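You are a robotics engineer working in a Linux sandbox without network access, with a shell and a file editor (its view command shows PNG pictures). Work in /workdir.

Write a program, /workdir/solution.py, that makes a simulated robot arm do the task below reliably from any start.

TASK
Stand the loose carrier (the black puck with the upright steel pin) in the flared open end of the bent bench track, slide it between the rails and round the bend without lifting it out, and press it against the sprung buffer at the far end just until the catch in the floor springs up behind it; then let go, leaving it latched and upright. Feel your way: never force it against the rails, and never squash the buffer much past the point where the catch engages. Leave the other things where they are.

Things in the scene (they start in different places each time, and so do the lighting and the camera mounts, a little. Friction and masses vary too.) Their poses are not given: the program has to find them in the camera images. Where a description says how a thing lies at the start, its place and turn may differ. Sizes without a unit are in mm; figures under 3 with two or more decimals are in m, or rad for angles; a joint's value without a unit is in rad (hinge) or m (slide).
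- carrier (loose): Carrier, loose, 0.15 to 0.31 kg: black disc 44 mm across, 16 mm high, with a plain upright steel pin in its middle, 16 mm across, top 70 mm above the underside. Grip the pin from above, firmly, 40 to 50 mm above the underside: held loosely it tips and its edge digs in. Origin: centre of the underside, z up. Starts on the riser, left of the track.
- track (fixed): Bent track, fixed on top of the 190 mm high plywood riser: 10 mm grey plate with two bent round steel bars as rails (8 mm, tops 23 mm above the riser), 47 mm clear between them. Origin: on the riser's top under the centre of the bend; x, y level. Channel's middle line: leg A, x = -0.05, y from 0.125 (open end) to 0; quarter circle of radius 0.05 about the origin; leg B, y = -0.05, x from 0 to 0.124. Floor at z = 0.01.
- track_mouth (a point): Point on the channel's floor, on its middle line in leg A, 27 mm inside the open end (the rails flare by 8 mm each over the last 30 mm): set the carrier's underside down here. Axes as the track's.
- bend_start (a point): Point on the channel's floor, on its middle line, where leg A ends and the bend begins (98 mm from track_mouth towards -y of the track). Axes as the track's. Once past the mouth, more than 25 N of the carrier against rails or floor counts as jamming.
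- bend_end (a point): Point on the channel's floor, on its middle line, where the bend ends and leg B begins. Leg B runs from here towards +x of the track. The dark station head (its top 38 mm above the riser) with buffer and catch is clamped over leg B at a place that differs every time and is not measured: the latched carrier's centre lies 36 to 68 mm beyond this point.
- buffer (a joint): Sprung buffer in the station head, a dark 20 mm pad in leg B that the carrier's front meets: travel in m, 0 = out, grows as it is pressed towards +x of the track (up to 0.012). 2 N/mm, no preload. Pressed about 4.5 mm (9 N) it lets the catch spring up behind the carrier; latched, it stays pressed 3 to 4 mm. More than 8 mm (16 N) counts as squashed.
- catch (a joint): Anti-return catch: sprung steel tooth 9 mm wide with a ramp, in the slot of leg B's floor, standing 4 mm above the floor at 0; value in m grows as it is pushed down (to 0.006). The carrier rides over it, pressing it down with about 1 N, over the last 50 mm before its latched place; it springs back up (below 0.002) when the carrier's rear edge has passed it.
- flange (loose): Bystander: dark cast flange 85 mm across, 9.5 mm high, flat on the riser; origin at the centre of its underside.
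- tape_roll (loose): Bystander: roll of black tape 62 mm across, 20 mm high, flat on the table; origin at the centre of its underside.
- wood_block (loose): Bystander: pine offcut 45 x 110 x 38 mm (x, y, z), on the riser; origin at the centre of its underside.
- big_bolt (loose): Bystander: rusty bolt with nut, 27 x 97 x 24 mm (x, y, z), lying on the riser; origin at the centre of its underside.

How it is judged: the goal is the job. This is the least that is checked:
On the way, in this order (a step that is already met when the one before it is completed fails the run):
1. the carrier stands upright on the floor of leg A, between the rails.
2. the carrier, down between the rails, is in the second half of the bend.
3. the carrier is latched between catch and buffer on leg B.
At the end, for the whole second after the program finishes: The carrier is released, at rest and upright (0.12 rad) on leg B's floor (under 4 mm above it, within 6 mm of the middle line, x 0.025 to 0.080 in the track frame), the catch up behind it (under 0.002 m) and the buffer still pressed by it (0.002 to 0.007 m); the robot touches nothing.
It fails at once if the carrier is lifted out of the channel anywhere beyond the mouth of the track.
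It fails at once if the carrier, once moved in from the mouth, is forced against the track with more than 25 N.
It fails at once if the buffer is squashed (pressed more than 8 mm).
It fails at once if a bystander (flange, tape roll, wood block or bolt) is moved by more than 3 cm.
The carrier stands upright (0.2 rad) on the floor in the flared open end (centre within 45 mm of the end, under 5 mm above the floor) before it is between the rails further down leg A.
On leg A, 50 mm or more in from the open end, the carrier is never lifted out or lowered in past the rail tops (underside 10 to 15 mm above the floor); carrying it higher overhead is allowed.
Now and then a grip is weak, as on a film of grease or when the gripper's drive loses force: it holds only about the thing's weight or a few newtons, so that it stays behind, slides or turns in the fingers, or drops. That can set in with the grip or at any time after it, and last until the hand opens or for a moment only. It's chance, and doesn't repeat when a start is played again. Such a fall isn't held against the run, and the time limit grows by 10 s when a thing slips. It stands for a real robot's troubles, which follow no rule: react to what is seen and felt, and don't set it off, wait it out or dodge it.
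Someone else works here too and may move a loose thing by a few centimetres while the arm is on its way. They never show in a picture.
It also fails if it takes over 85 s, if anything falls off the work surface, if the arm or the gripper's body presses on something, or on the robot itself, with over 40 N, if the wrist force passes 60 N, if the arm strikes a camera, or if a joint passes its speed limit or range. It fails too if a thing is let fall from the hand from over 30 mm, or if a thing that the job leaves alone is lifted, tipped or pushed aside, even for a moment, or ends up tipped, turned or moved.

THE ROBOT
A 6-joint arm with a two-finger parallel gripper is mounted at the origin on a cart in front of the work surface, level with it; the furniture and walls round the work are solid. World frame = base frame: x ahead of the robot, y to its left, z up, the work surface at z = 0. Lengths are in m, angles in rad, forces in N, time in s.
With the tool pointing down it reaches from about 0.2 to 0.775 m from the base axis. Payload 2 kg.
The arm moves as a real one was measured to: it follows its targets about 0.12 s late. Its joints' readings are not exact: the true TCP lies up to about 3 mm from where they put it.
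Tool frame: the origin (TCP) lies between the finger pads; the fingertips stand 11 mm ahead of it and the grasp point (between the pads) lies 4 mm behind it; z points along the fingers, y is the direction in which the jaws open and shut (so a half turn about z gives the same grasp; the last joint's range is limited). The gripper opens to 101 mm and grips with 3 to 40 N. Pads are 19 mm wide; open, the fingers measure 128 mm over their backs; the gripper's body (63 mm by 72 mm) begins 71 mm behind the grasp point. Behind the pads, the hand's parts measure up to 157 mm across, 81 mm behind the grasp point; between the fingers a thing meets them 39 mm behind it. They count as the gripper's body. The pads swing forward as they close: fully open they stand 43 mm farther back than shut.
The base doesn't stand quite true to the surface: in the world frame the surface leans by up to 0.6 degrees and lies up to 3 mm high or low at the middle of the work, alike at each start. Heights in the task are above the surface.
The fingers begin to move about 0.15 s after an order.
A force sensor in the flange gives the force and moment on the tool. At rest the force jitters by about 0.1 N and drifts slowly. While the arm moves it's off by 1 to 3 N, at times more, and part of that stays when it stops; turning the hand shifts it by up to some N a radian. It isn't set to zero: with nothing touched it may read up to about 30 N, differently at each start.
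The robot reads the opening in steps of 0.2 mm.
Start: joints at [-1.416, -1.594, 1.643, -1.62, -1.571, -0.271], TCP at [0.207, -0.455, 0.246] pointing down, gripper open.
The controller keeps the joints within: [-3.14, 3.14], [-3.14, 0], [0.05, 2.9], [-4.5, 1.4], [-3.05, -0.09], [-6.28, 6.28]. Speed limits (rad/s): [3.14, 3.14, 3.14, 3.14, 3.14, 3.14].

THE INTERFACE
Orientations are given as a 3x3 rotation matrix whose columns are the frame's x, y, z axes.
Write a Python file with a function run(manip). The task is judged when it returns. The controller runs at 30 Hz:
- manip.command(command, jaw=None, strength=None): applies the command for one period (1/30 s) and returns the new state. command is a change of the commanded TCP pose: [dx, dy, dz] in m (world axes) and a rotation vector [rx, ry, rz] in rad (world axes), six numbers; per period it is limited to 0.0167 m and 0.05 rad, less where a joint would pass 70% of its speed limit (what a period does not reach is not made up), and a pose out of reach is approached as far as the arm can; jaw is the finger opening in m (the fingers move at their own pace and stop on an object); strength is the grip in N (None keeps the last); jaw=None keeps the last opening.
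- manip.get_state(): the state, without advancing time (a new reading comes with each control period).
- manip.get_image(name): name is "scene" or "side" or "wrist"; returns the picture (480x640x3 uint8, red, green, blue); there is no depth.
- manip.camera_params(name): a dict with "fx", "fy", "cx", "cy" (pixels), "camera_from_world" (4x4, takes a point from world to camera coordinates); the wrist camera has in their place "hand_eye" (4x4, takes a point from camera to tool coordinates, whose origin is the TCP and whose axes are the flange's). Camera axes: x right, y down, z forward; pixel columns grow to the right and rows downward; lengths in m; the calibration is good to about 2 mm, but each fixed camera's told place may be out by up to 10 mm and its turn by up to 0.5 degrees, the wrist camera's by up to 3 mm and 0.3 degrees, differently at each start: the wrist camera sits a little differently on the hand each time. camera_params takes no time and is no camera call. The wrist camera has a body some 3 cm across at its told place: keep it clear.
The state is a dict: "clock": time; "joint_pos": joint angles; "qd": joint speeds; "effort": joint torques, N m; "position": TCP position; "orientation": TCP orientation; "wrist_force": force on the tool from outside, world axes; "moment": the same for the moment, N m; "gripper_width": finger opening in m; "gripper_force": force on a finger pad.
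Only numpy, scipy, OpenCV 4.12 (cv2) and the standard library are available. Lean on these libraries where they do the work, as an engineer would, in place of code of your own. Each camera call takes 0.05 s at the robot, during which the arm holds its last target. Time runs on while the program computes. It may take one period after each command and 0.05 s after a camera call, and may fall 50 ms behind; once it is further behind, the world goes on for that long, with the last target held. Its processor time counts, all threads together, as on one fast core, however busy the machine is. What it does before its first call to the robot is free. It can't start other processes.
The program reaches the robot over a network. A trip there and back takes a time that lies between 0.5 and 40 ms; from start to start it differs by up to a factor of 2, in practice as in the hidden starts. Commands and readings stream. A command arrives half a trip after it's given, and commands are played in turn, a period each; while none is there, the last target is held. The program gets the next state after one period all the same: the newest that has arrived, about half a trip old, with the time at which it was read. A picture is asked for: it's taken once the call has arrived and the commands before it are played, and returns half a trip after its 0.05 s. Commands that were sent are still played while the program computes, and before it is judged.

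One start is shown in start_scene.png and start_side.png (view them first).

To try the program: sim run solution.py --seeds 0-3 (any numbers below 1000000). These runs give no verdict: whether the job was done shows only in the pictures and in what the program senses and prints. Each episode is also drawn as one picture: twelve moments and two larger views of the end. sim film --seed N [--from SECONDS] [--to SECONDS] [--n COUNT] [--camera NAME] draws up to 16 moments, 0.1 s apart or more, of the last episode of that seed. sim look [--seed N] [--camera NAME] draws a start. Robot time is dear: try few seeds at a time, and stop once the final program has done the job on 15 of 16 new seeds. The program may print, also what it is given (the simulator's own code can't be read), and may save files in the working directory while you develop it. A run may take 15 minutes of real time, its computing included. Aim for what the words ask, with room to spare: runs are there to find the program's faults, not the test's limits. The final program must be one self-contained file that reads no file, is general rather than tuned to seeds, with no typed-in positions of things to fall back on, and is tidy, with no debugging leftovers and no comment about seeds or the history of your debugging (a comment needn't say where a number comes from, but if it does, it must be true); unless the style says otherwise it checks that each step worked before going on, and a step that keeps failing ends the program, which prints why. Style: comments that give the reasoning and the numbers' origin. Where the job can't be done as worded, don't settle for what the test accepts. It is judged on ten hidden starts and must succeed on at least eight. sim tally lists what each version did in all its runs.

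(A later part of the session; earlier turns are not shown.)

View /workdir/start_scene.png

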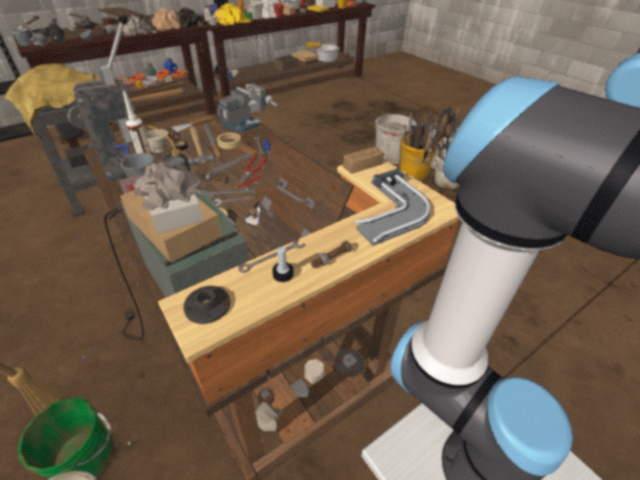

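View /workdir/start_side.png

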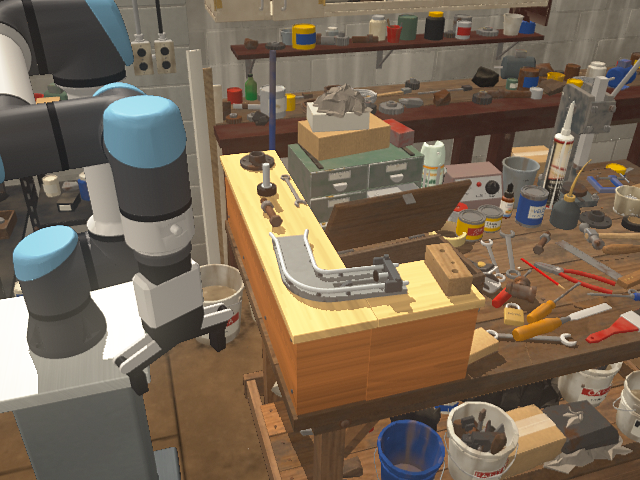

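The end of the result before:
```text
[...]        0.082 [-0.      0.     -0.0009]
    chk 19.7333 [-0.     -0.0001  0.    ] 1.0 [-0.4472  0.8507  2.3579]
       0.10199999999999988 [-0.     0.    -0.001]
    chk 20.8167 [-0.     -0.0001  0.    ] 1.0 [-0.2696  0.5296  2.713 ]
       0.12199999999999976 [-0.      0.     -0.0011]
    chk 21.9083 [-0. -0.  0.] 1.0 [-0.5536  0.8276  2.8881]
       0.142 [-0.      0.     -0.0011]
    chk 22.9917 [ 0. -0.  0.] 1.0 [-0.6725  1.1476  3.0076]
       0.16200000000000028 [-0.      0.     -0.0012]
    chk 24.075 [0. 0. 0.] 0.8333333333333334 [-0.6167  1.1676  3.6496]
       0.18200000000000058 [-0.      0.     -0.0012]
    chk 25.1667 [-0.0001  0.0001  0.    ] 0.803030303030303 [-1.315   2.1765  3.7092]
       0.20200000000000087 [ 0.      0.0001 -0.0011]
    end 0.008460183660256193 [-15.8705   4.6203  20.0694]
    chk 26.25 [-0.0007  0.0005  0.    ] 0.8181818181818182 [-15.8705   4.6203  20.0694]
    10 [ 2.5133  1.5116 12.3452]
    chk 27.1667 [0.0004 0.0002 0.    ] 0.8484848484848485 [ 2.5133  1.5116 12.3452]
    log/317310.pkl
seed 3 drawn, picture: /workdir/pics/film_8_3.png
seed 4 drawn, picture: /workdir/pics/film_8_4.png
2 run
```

```bash
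cd /workdir; cat > pl.py <<'E'
import pickle,sys,cv2,numpy as np
np.set_printoptions(precision=2,suppress=True,linewidth=200)
L,I=pickle.load(open(sys.argv[1],'rb'))
t0,t1=float(sys.argv[2]),float(sys.argv[3]); st=int(sys.argv[4]) if len(sys.argv)>4 else 1
b=L[0][1]['wrist_force'];bm=L[0][1]['moment']
for p,s in L[::st]:
    if t0<=s['clock']<=t1: print('%.2f'%s['clock'],p*1e3,s['position']*1e3,s['wrist_force']-b,s['moment']-bm,'%.1f %.1f'%(s['gripper_width']*1e3,s['gripper_force']))
E
python3 pl.py log/305985.pkl 23.3 25.2; python3 pl.py log/305985.pkl 13.6 14.9;python3 pl.py log/317310.pkl 25 27.2; python3 -c "
import pickle,cv2,numpy as np
L,I=pickle.load(open('log/305985.pkl','rb'));print(len(I))
a=[I[k][1] for k in (3,5,6,7,11,-5,-4,-2,-1)]
cv2.imwrite('v.png',np.vstack([np.hstack(a[i:i+3]) for i in (0,3,6)])[...,::-1])"
```

View /workdir/v.png

View /workdir/pics/film_8_3.png

```text
23.32 [ 478.89 -294.36  241.8 ] [ 476.26 -293.01  241.9 ] [0.18 0.07 1.24] [0.13 0.21 0.  ] 14.4 35.0
23.35 [ 479.49 -294.64  241.8 ] [ 476.84 -293.35  241.93] [-0.37 -0.37  1.11] [0.12 0.22 0.01] 14.4 35.0
23.47 [ 480.1  -294.91  241.8 ] [ 478.74 -294.31  241.94] [-0.82  0.62  0.86] [0.2  0.22 0.  ] 14.4 35.1
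23.50 [ 480.71 -295.18  241.8 ] [ 479.04 -294.43  241.88] [-0.54  0.27  0.93] [0.22 0.24 0.  ] 14.4 35.1
23.53 [ 481.33 -295.43  241.8 ] [ 479.31 -294.57  241.96] [-1.    0.61  0.95] [0.22 0.25 0.  ] 14.4 35.1
23.57 [ 481.95 -295.68  241.8 ] [ 479.63 -294.7   241.92] [-0.75  0.71  0.63] [ 0.2   0.25 -0.  ] 14.4 35.1
23.60 [ 482.57 -295.92  241.8 ] [ 480.06 -294.91  241.91] [-0.67  0.27  0.63] [ 0.19  0.23 -0.  ] 14.4 35.1
23.63 [ 483.19 -296.15  241.8 ] [ 480.57 -295.15  241.93] [-0.5   0.33  1.17] [0.17 0.23 0.  ] 14.4 35.1
23.67 [ 483.82 -296.37  241.8 ] [ 481.13 -295.34  241.89] [-0.74  0.32  0.93] [0.17 0.23 0.  ] 14.4 35.1
23.70 [ 484.45 -296.59  241.8 ] [ 481.71 -295.59  241.91] [-1.27  0.61  1.35] [ 0.22  0.26 -0.  ] 14.4 35.1
23.73 [ 485.09 -296.8   241.8 ] [ 482.33 -295.77  241.92] [-1.2   1.01  2.09] [ 0.29  0.37 -0.  ] 14.4 35.1
23.77 [ 485.72 -296.99  241.81] [ 482.93 -296.04  241.94] [-1.67  0.71  1.82] [0.31 0.42 0.  ] 14.4 35.1
23.80 [ 486.36 -297.18  241.81] [ 483.52 -296.27  241.94] [-1.63  1.28  1.59] [ 0.32  0.42 -0.  ] 14.4 35.1
23.83 [ 487.01 -297.36  241.82] [ 484.12 -296.45  241.95] [-1.42  1.48  2.01] [ 0.32  0.44 -0.  ] 14.4 35.1
23.87 [ 487.65 -297.53  241.82] [ 484.75 -296.7   241.96] [-1.41  1.26  2.05] [ 0.3   0.44 -0.  ] 14.4 35.1
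23.90 [ 488.3  -297.7   241.83] [ 485.38 -296.86  241.95] [-1.39  1.13  2.17] [ 0.3   0.45 -0.01] 14.4 35.1
23.93 [ 488.94 -297.85  241.84] [ 486.02 -297.08  241.94] [-1.34  1.03  2.2 ] [0.33 0.48 0.  ] 14.4 35.1
23.97 [ 489.59 -298.    241.85] [ 486.63 -297.25  241.95] [-3.28  1.38  3.69] [0.5  1.07 0.  ] 14.4 35.3
24.00 [ 490.25 -298.14  241.86] [ 487.12 -297.44  242.03] [-5.21  1.9   5.14] [0.68 1.79 0.01] 14.4 35.5
24.03 [ 490.9  -298.26  241.89] [ 487.61 -297.58  242.05] [-6.87  2.55  6.77] [0.84 2.48 0.02] 14.4 35.7
24.07 [ 491.56 -298.38  241.93] [ 488.08 -297.75  242.12] [-9.04  2.86  8.15] [0.99 3.25 0.02] 14.4 36.0
24.10 [ 492.21 -298.49  241.98] [ 488.55 -297.91  242.18] [-11.53   3.15  10.05] [1.13 4.02 0.03] 14.4 36.3
24.13 [ 492.21 -298.49  241.98] [ 489.   -298.12  242.29] [-13.74   3.42  11.55] [1.22 4.71 0.03] 14.4 36.6
24.17 [ 492.21 -298.49  241.98] [ 489.49 -298.26  242.4 ] [-14.22   2.48  12.91] [1.14 4.95 0.04] 14.4 36.9
24.20 [ 492.21 -298.49  241.98] [ 489.96 -298.44  242.5 ] [-16.25   3.15  13.91] [1.24 5.55 0.04] 14.4 37.2
24.23 [ 492.21 -298.49  241.98] [ 490.32 -298.57  242.63] [-15.93   2.99  15.51] [1.11 5.42 0.04] 14.4 37.4
24.27 [ 492.21 -298.49  241.98] [ 490.61 -298.7   242.7 ] [-15.77   3.29  15.  ] [1.13 5.37 0.05] 14.4 37.4
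24.30 [ 492.21 -298.49  241.98] [ 490.7  -298.74  242.76] [-16.17   3.18  15.28] [1.14 5.43 0.05] 14.4 37.4
24.33 [ 492.21 -298.49  241.98] [ 490.79 -298.72  242.76] [-16.18   3.36  15.12] [1.15 5.46 0.05] 14.4 37.4
24.37 [ 492.21 -298.49  241.98] [ 490.82 -298.77  242.83] [-16.27   3.24  15.25] [1.15 5.49 0.05] 14.4 37.4
24.40 [ 492.21 -298.49  241.98] [ 490.85 -298.76  242.83] [-16.33   3.19  15.11] [1.15 5.51 0.05] 14.4 37.4
24.43 [ 492.21 -298.49  241.98] [ 490.87 -298.73  242.8 ] [-16.48   3.17  15.24] [1.15 5.51 0.05] 14.4 37.4
24.47 [ 492.21 -298.49  241.98] [ 490.87 -298.76  242.85] [-16.24   3.    15.44] [1.15 5.51 0.05] 14.4 37.4
24.50 [ 492.21 -298.49  241.98] [ 490.88 -298.75  242.81] [-16.29   3.28  15.11] [1.15 5.51 0.05] 14.4 37.4
24.53 [ 492.21 -298.49  241.98] [ 490.86 -298.76  242.83] [-16.07   3.28  15.22] [1.16 5.52 0.05] 14.4 37.4
24.57 [ 492.21 -298.49  241.98] [ 490.87 -298.79  242.82] [-16.3    3.26  15.11] [1.16 5.51 0.06] 14.4 37.4
24.60 [ 492.21 -298.49  241.98] [ 490.86 -298.79  242.83] [-16.16   3.12  15.09] [1.15 5.52 0.05] 14.4 37.4
24.72 [ 492.12 -298.48  241.98] [ 490.86 -298.77  242.81] [-16.1    3.28  14.99] [1.16 5.51 0.05] 14.4 37.4
24.75 [ 492.02 -298.46  241.98] [ 490.86 -298.77  242.83] [-16.29   3.18  15.12] [1.15 5.52 0.05] 14.4 37.4
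24.78 [ 491.92 -298.45  241.98] [ 490.85 -298.76  242.82] [-16.26   3.16  15.04] [1.14 5.46 0.06] 14.4 37.4
24.82 [ 491.82 -298.43  241.98] [ 490.81 -298.77  242.79] [-15.87   3.11  14.9 ] [1.11 5.36 0.06] 14.4 37.4
24.85 [ 491.72 -298.41  241.98] [ 490.78 -298.78  242.81] [-15.49   2.94  14.63] [1.07 5.24 0.05] 14.4 37.4
24.88 [ 491.62 -298.4   241.98] [ 490.72 -298.76  242.79] [-15.29   2.83  14.21] [1.01 5.1  0.06] 14.4 37.4
24.92 [ 491.52 -298.38  241.98] [ 490.7  -298.78  242.82] [-14.71   2.7   14.09] [0.98 4.96 0.06] 14.4 37.4
24.95 [ 491.42 -298.37  241.98] [ 490.66 -298.72  242.8 ] [-14.2    2.67  13.97] [0.95 4.81 0.06] 14.4 37.3
24.98 [ 491.33 -298.35  241.98] [ 490.59 -298.72  242.8 ] [-13.88   2.87  13.27] [0.94 4.67 0.06] 14.4 37.2
25.02 [ 491.23 -298.33  241.98] [ 490.54 -298.7   242.81] [-13.55   2.97  13.45] [0.92 4.52 0.06] 14.4 37.2
25.05 [ 491.13 -298.32  241.98] [ 490.5  -298.67  242.8 ] [-12.91   3.    13.27] [0.92 4.37 0.06] 14.4 37.1
25.08 [ 491.03 -298.3   241.98] [ 490.44 -298.66  242.82] [-12.65   2.8   12.91] [0.91 4.23 0.06] 14.4 37.0
25.12 [ 490.93 -298.29  241.98] [ 490.38 -298.63  242.79] [-12.21   2.84  12.62] [0.9  4.09 0.06] 14.4 36.9
25.15 [ 490.83 -298.27  241.98] [ 490.33 -298.57  242.8 ] [-11.93   2.88  12.92] [0.92 4.08 0.05] 14.4 36.9
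25.18 [ 490.73 -298.25  241.98] [ 490.25 -298.55  242.75] [-11.2    2.63  12.7 ] [0.88 3.86 0.06] 14.4 36.8
13.62 [ 449.96 -146.31  244.48] [ 449.88 -146.28  245.07] [ 0.14 -0.33 -2.4 ] [-0.   -0.01 -0.  ] 14.4 34.7
13.65 [ 449.96 -146.31  244.31] [ 449.88 -146.29  244.94] [ 0.64  0.14 -2.2 ] [ 0.   -0.01 -0.  ] 14.4 34.7
13.68 [ 449.96 -146.31  244.15] [ 449.86 -146.27  244.75] [ 0.33 -0.11 -1.84] [ 0.   -0.01 -0.  ] 14.4 34.7
13.72 [ 449.96 -146.31  243.98] [ 449.89 -146.28  244.56] [ 0.01 -0.24 -2.12] [ 0.   -0.01  0.  ] 14.4 34.7
13.75 [ 449.96 -146.31  243.81] [ 449.88 -146.29  244.41] [-0.2  -0.47 -1.55] [ 0. -0. -0.] 14.4 34.7
13.78 [ 449.96 -146.31  243.65] [ 449.89 -146.25  244.26] [-0.23 -0.51 -1.49] [ 0.   -0.01 -0.01] 14.4 34.7
13.82 [ 449.96 -146.31  243.48] [ 449.88 -146.24  244.06] [ 0.19 -0.49 -1.56] [-0. -0. -0.] 14.4 34.7
13.85 [ 449.96 -146.31  243.31] [ 449.89 -146.26  243.93] [-0.05 -0.58 -1.83] [-0.   -0.01 -0.  ] 14.4 34.7
13.88 [ 449.96 -146.31  243.15] [ 449.89 -146.26  243.75] [-0.   -0.19 -1.82] [-0.01 -0.01  0.  ] 14.4 34.7
13.92 [ 449.96 -146.31  242.98] [ 449.88 -146.29  243.61] [ 0.08 -0.02 -1.86] [ 0.   -0.01 -0.  ] 14.4 34.7
13.95 [ 449.96 -146.31  242.81] [ 449.88 -146.28  243.43] [-0.07  0.09 -1.7 ] [-0.   -0.01 -0.  ] 14.4 34.7
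13.98 [ 449.96 -146.31  242.65] [ 449.88 -146.26  243.26] [-0.32  0.02 -1.77] [-0.01 -0.01 -0.01] 14.4 34.7
14.02 [ 449.96 -146.31  242.48] [ 449.87 -146.27  243.1 ] [ 0.03  0.06 -1.59] [ 0.   -0.01 -0.  ] 14.4 34.7
14.05 [ 449.96 -146.31  242.31] [ 449.88 -146.28  242.92] [-0.36  0.15 -1.56] [ 0.   -0.01 -0.01] 14.4 34.7
14.08 [ 449.96 -146.31  242.15] [ 449.88 -146.27  242.78] [-0.43  0.25 -1.82] [ 0.   -0.01 -0.01] 14.4 34.7
14.12 [ 449.96 -146.31  241.98] [ 449.86 -146.27  242.57] [-0.25  0.29 -1.86] [ 0.   -0.01 -0.  ] 14.4 34.7
14.15 [ 449.96 -146.31  241.81] [ 449.87 -146.27  242.38] [-0.4   0.04 -1.78] [ 0.   -0.   -0.01] 14.4 34.7
14.18 [ 449.96 -146.31  241.65] [ 449.89 -146.3   242.3 ] [-1.55  0.52  2.23] [0.14 0.33 0.  ] 14.4 35.0
14.22 [ 449.96 -146.31  241.65] [ 449.93 -146.33  242.3 ] [-1.55  0.8   3.67] [0.2  0.4  0.01] 14.4 35.2
14.25 [ 449.96 -146.31  241.65] [ 449.95 -146.34  242.22] [-1.94  0.93  5.39] [0.27 0.55 0.01] 14.4 35.5
14.28 [ 449.96 -146.31  241.65] [ 449.99 -146.36  242.21] [-2.04  0.9   6.58] [0.32 0.63 0.01] 14.4 35.6
14.32 [ 449.96 -146.31  241.65] [ 449.99 -146.4   242.19] [-2.33  0.83  7.14] [0.34 0.67 0.01] 14.4 35.7
14.35 [ 449.96 -146.31  241.65] [ 450.01 -146.41  242.18] [-2.18  0.65  7.21] [0.35 0.69 0.01] 14.4 35.7
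14.38 [ 449.96 -146.31  241.65] [ 450.04 -146.38  242.22] [-2.3   0.97  7.34] [0.35 0.69 0.01] 14.4 35.7
14.42 [ 449.96 -146.31  241.65] [ 450.04 -146.41  242.19] [-2.44  0.85  7.62] [0.35 0.71 0.02] 14.4 35.8
14.45 [ 449.96 -146.31  241.65] [ 450.04 -146.4   242.19] [-2.49  0.98  7.32] [0.35 0.7  0.02] 14.4 35.8
14.48 [ 449.96 -146.31  241.65] [ 450.02 -146.39  242.17] [-2.38  0.86  7.38] [0.36 0.71 0.01] 14.4 35.8
14.52 [ 449.96 -146.31  241.65] [ 450.02 -146.41  242.19] [-2.45  0.77  7.52] [0.36 0.71 0.02] 14.4 35.8
14.55 [ 449.96 -146.31  241.65] [ 450.02 -146.4   242.16] [-2.45  0.81  7.44] [0.36 0.71 0.01] 14.4 35.8
14.58 [ 449.96 -146.31  241.65] [ 450.02 -146.42  242.18] [-2.37  0.96  7.5 ] [0.36 0.72 0.02] 14.4 35.8
14.62 [ 449.96 -146.31  241.65] [ 450.05 -146.38  242.19] [-2.28  1.04  7.53] [0.36 0.72 0.01] 14.4 35.8
14.65 [ 449.96 -146.31  241.65] [ 450.05 -146.4   242.21] [-2.38  0.87  7.47] [0.37 0.72 0.01] 14.4 35.8
14.68 [ 449.96 -146.31  241.65] [ 450.02 -146.38  242.19] [-2.47  0.99  7.5 ] [0.36 0.72 0.02] 14.4 35.8
14.80 [ 449.95 -146.97  241.69] [ 450.04 -146.42  242.19] [-2.4   0.92  7.53] [0.36 0.71 0.01] 14.4 35.8
14.83 [ 449.93 -147.64  241.73] [ 450.03 -146.39  242.2 ] [-2.77  1.01  7.45] [0.36 0.71 0.02] 14.4 35.8
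14.87 [ 449.91 -148.31  241.78] [ 450.01 -146.5   242.16] [-2.21  1.21  6.74] [0.48 0.54 0.01] 14.4 35.7
14.90 [ 449.89 -148.97  241.82] [ 450.05 -146.69  242.18] [-1.68  1.7   5.91] [0.65 0.29 0.02] 14.4 35.6
25.00 [ 495.48 -285.72  236.3 ] [ 492.64 -284.93  236.44] [-1.92  3.02  2.68] [0.63 0.29 0.03] 14.4 35.2
25.03 [ 496.14 -285.84  236.31] [ 493.26 -285.06  236.38] [-1.19  2.74  1.72] [0.63 0.28 0.03] 14.4 35.2
25.07 [ 496.79 -285.96  236.31] [ 493.93 -285.21  236.42] [-0.71  2.96  1.56] [0.61 0.26 0.02] 14.4 35.2
25.10 [ 497.45 -286.06  236.31] [ 494.56 -285.33  236.4 ] [-0.72  2.71  1.99] [0.59 0.27 0.03] 14.4 35.2
25.13 [ 498.11 -286.16  236.31] [ 495.23 -285.47  236.41] [-0.57  3.79  1.96] [0.63 0.28 0.02] 14.4 35.2
25.17 [ 498.77 -286.23  236.32] [ 495.87 -285.62  236.43] [-1.32  3.41  2.12] [0.65 0.31 0.02] 14.4 35.2
25.28 [ 499.44 -286.3   236.32] [ 497.99 -285.97  236.44] [-1.37  3.98  2.32] [0.7  0.33 0.03] 14.4 35.2
25.32 [ 500.1  -286.35  236.33] [ 498.32 -286.02  236.45] [-1.92  3.31  2.17] [0.68 0.39 0.03] 14.4 35.2
25.35 [ 500.77 -286.4   236.33] [ 498.59 -286.04  236.44] [-1.88  3.27  2.42] [0.67 0.49 0.03] 14.4 35.2
25.38 [ 501.43 -286.46  236.34] [ 498.93 -286.08  236.47] [-2.18  3.11  2.46] [0.64 0.5  0.03] 14.4 35.2
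25.42 [ 502.1  -286.52  236.35] [ 499.4  -286.13  236.46] [-1.93  3.44  2.  ] [0.61 0.48 0.03] 14.4 35.2
25.45 [ 502.76 -286.57  236.35] [ 499.95 -286.19  236.5 ] [-2.13  3.38  1.74] [0.58 0.48 0.04] 14.4 35.2
25.48 [ 503.42 -286.63  236.35] [ 500.53 -286.27  236.45] [-2.09  2.88  1.63] [0.57 0.47 0.03] 14.4 35.2
25.52 [ 504.09 -286.69  236.35] [ 501.15 -286.3   236.48] [-1.65  2.33  1.47] [0.55 0.49 0.03] 14.4 35.2
25.55 [ 504.75 -286.75  236.35] [ 501.79 -286.36  236.47] [-1.84  2.47  1.9 ] [0.55 0.51 0.03] 14.4 35.2
25.58 [ 505.42 -286.82  236.36] [ 502.43 -286.41  236.46] [-1.65  3.19  2.15] [0.56 0.52 0.03] 14.4 35.2
25.62 [ 506.08 -286.87  236.36] [ 503.   -286.5   236.45] [-4.19  3.49  3.93] [0.67 1.33 0.04] 14.4 35.5
25.65 [ 506.74 -286.93  236.38] [ 503.52 -286.59  236.55] [-6.2   3.55  5.58] [0.84 2.12 0.04] 14.4 35.7
25.68 [ 507.41 -286.99  236.41] [ 503.97 -286.72  236.56] [-8.5   4.35  7.82] [0.98 2.93 0.04] 14.4 35.9
25.72 [ 508.07 -287.04  236.45] [ 504.44 -286.77  236.64] [-10.68   4.71   9.63] [1.12 3.67 0.05] 14.4 36.2
25.75 [ 508.74 -287.08  236.5 ] [ 504.93 -286.87  236.76] [-13.24   4.65  11.98] [1.26 4.37 0.06] 14.4 36.4
25.78 [ 508.74 -287.08  236.5 ] [ 505.45 -286.97  236.88] [-15.05   5.14  14.33] [1.41 5.   0.06] 14.4 36.7
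25.82 [ 508.74 -287.08  236.5 ] [ 505.99 -287.02  237.02] [-16.13   5.42  16.37] [1.55 5.56 0.06] 14.4 37.0
25.85 [ 508.74 -287.08  236.5 ] [ 506.49 -287.13  237.15] [-15.57   4.75  17.82] [1.43 5.4  0.06] 14.4 37.1
25.88 [ 508.74 -287.08  236.5 ] [ 506.88 -287.24  237.29] [-16.83   5.38  18.28] [1.56 5.79 0.07] 14.4 37.3
25.92 [ 508.74 -287.08  236.5 ] [ 507.09 -287.23  237.37] [-17.62   5.8   18.78] [1.57 5.99 0.07] 14.4 37.4
25.95 [ 508.74 -287.08  236.5 ] [ 507.19 -287.26  237.44] [-17.97   5.74  18.86] [1.57 6.09 0.06] 14.4 37.4
25.98 [ 508.74 -287.08  236.5 ] [ 507.23 -287.3   237.48] [-18.22   5.94  18.76] [1.57 6.16 0.07] 14.4 37.4
26.02 [ 508.74 -287.08  236.5 ] [ 507.27 -287.26  237.46] [-18.37   6.05  18.52] [1.58 6.2  0.06] 14.4 37.4
26.05 [ 508.74 -287.08  236.5 ] [ 507.36 -287.28  237.46] [-15.98   5.85  18.2 ] [1.5  5.41 0.05] 14.4 37.3
26.08 [ 508.74 -287.08  236.5 ] [ 507.47 -287.32  237.54] [-16.26   5.69  18.73] [1.48 5.51 0.04] 14.4 37.3
26.12 [ 508.74 -287.08  236.5 ] [ 507.5  -287.32  237.58] [-16.26   5.73  18.68] [1.49 5.48 0.03] 14.4 37.3
26.15 [ 508.74 -287.08  236.5 ] [ 507.56 -287.29  237.63] [-15.87   5.78  18.77] [1.49 5.45 0.02] 14.4 37.3
26.18 [ 508.74 -287.08  236.5 ] [ 507.55 -287.31  237.62] [-15.9    5.58  18.54] [1.49 5.43 0.02] 14.4 37.3
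26.22 [ 508.74 -287.08  236.5 ] [ 507.56 -287.31  237.62] [-16.1    5.72  18.45] [1.48 5.44 0.02] 14.4 37.3
26.25 [ 508.74 -287.08  236.5 ] [ 507.54 -287.33  237.61] [-15.87   5.85  18.48] [1.48 5.43 0.01] 14.4 37.3
26.37 [ 508.64 -287.07  236.5 ] [ 507.57 -287.33  237.62] [-15.94   5.67  18.41] [1.49 5.42 0.02] 14.4 37.3
26.40 [ 508.54 -287.06  236.5 ] [ 507.56 -287.3   237.61] [-16.03   5.43  18.5 ] [1.49 5.42 0.02] 14.4 37.3
26.43 [ 508.44 -287.05  236.5 ] [ 507.53 -287.31  237.61] [-15.89   5.65  18.38] [1.47 5.37 0.02] 14.4 37.3
26.47 [ 508.34 -287.05  236.5 ] [ 507.52 -287.33  237.62] [-15.58   5.53  18.23] [1.44 5.26 0.02] 14.4 37.3
26.50 [ 508.24 -287.04  236.5 ] [ 507.48 -287.35  237.62] [-15.38   5.42  17.8 ] [1.38 5.13 0.03] 14.4 37.3
26.53 [ 508.14 -287.03  236.5 ] [ 507.43 -287.35  237.6 ] [-14.84   5.11  17.46] [1.33 4.99 0.03] 14.4 37.3
26.57 [ 508.04 -287.02  236.5 ] [ 507.4  -287.34  237.59] [-14.44   5.06  17.42] [1.3  4.82 0.03] 14.4 37.2
26.60 [ 507.94 -287.01  236.5 ] [ 507.32 -287.31  237.58] [-13.8    5.03  17.08] [1.26 4.65 0.04] 14.4 37.2
26.63 [ 507.84 -287.    236.5 ] [ 508.03 -287.17  237.52] [2.19 3.24 8.33] [ 0.46 -0.95  0.02] 14.4 36.2
26.67 [ 507.74 -286.99  236.5 ] [ 508.59 -287.23  237.61] [ 2.2   2.93 10.64] [ 0.44 -1.08  0.03] 14.4 36.5
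26.70 [ 507.74 -286.99  236.5 ] [ 508.73 -287.22  237.72] [ 2.02  2.72 11.14] [ 0.44 -1.13  0.03] 14.4 36.5
26.73 [ 507.74 -286.99  236.5 ] [ 508.76 -287.22  237.8 ] [ 1.79  2.62 11.14] [ 0.42 -1.13  0.04] 14.4 36.5
26.77 [ 507.74 -286.99  236.5 ] [ 508.69 -287.22  237.81] [ 2.55  2.61 10.64] [ 0.38 -1.31  0.04] 14.4 36.5
26.80 [ 507.74 -286.99  236.5 ] [ 508.65 -287.21  237.83] [ 2.61  2.65 10.79] [ 0.36 -1.39  0.03] 14.4 36.5
26.83 [ 507.74 -286.99  236.5 ] [ 508.64 -287.19  237.77] [ 2.68  2.7  10.53] [ 0.35 -1.43  0.03] 14.4 36.5
26.87 [ 507.74 -286.99  236.5 ] [ 508.61 -287.23  237.81] [ 2.36  2.89 10.65] [ 0.37 -1.34  0.04] 14.4 36.5
26.90 [ 507.74 -286.99  236.5 ] [ 508.6  -287.21  237.79] [ 2.35  2.67 10.77] [ 0.36 -1.37  0.03] 14.4 36.5
26.93 [ 507.74 -286.99  236.5 ] [ 508.61 -287.19  237.78] [ 2.35  2.77 10.83] [ 0.36 -1.39  0.04] 14.4 36.5
26.97 [ 507.74 -286.99  236.5 ] [ 508.59 -287.19  237.8 ] [ 2.52  2.63 10.54] [ 0.35 -1.38  0.04] 14.4 36.5
27.00 [ 507.74 -286.99  236.5 ] [ 508.6  -287.18  237.78] [ 2.71  2.72 10.74] [ 0.36 -1.39  0.04] 14.4 36.5
27.03 [ 507.74 -286.99  236.5 ] [ 508.63 -287.21  237.81] [ 2.39  2.83 10.78] [ 0.35 -1.39  0.04] 14.4 36.5
27.07 [ 507.74 -286.99  236.5 ] [ 508.61 -287.18  237.81] [ 2.49  2.73 10.83] [ 0.36 -1.39  0.04] 14.4 36.5
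27.10 [ 507.74 -286.99  236.5 ] [ 508.59 -287.22  237.8 ] [ 2.54  2.82 10.7 ] [ 0.35 -1.39  0.03] 14.4 36.5
27.13 [ 507.74 -286.99  236.5 ] [ 508.61 -287.18  237.79] [ 2.6   2.82 10.81] [ 0.36 -1.39  0.03] 14.4 36.5
27.17 [ 507.74 -286.99  236.5 ] [ 508.6  -287.18  237.78] [ 2.51  2.74 10.75] [ 0.36 -1.39  0.04] 14.4 36.5
24
```

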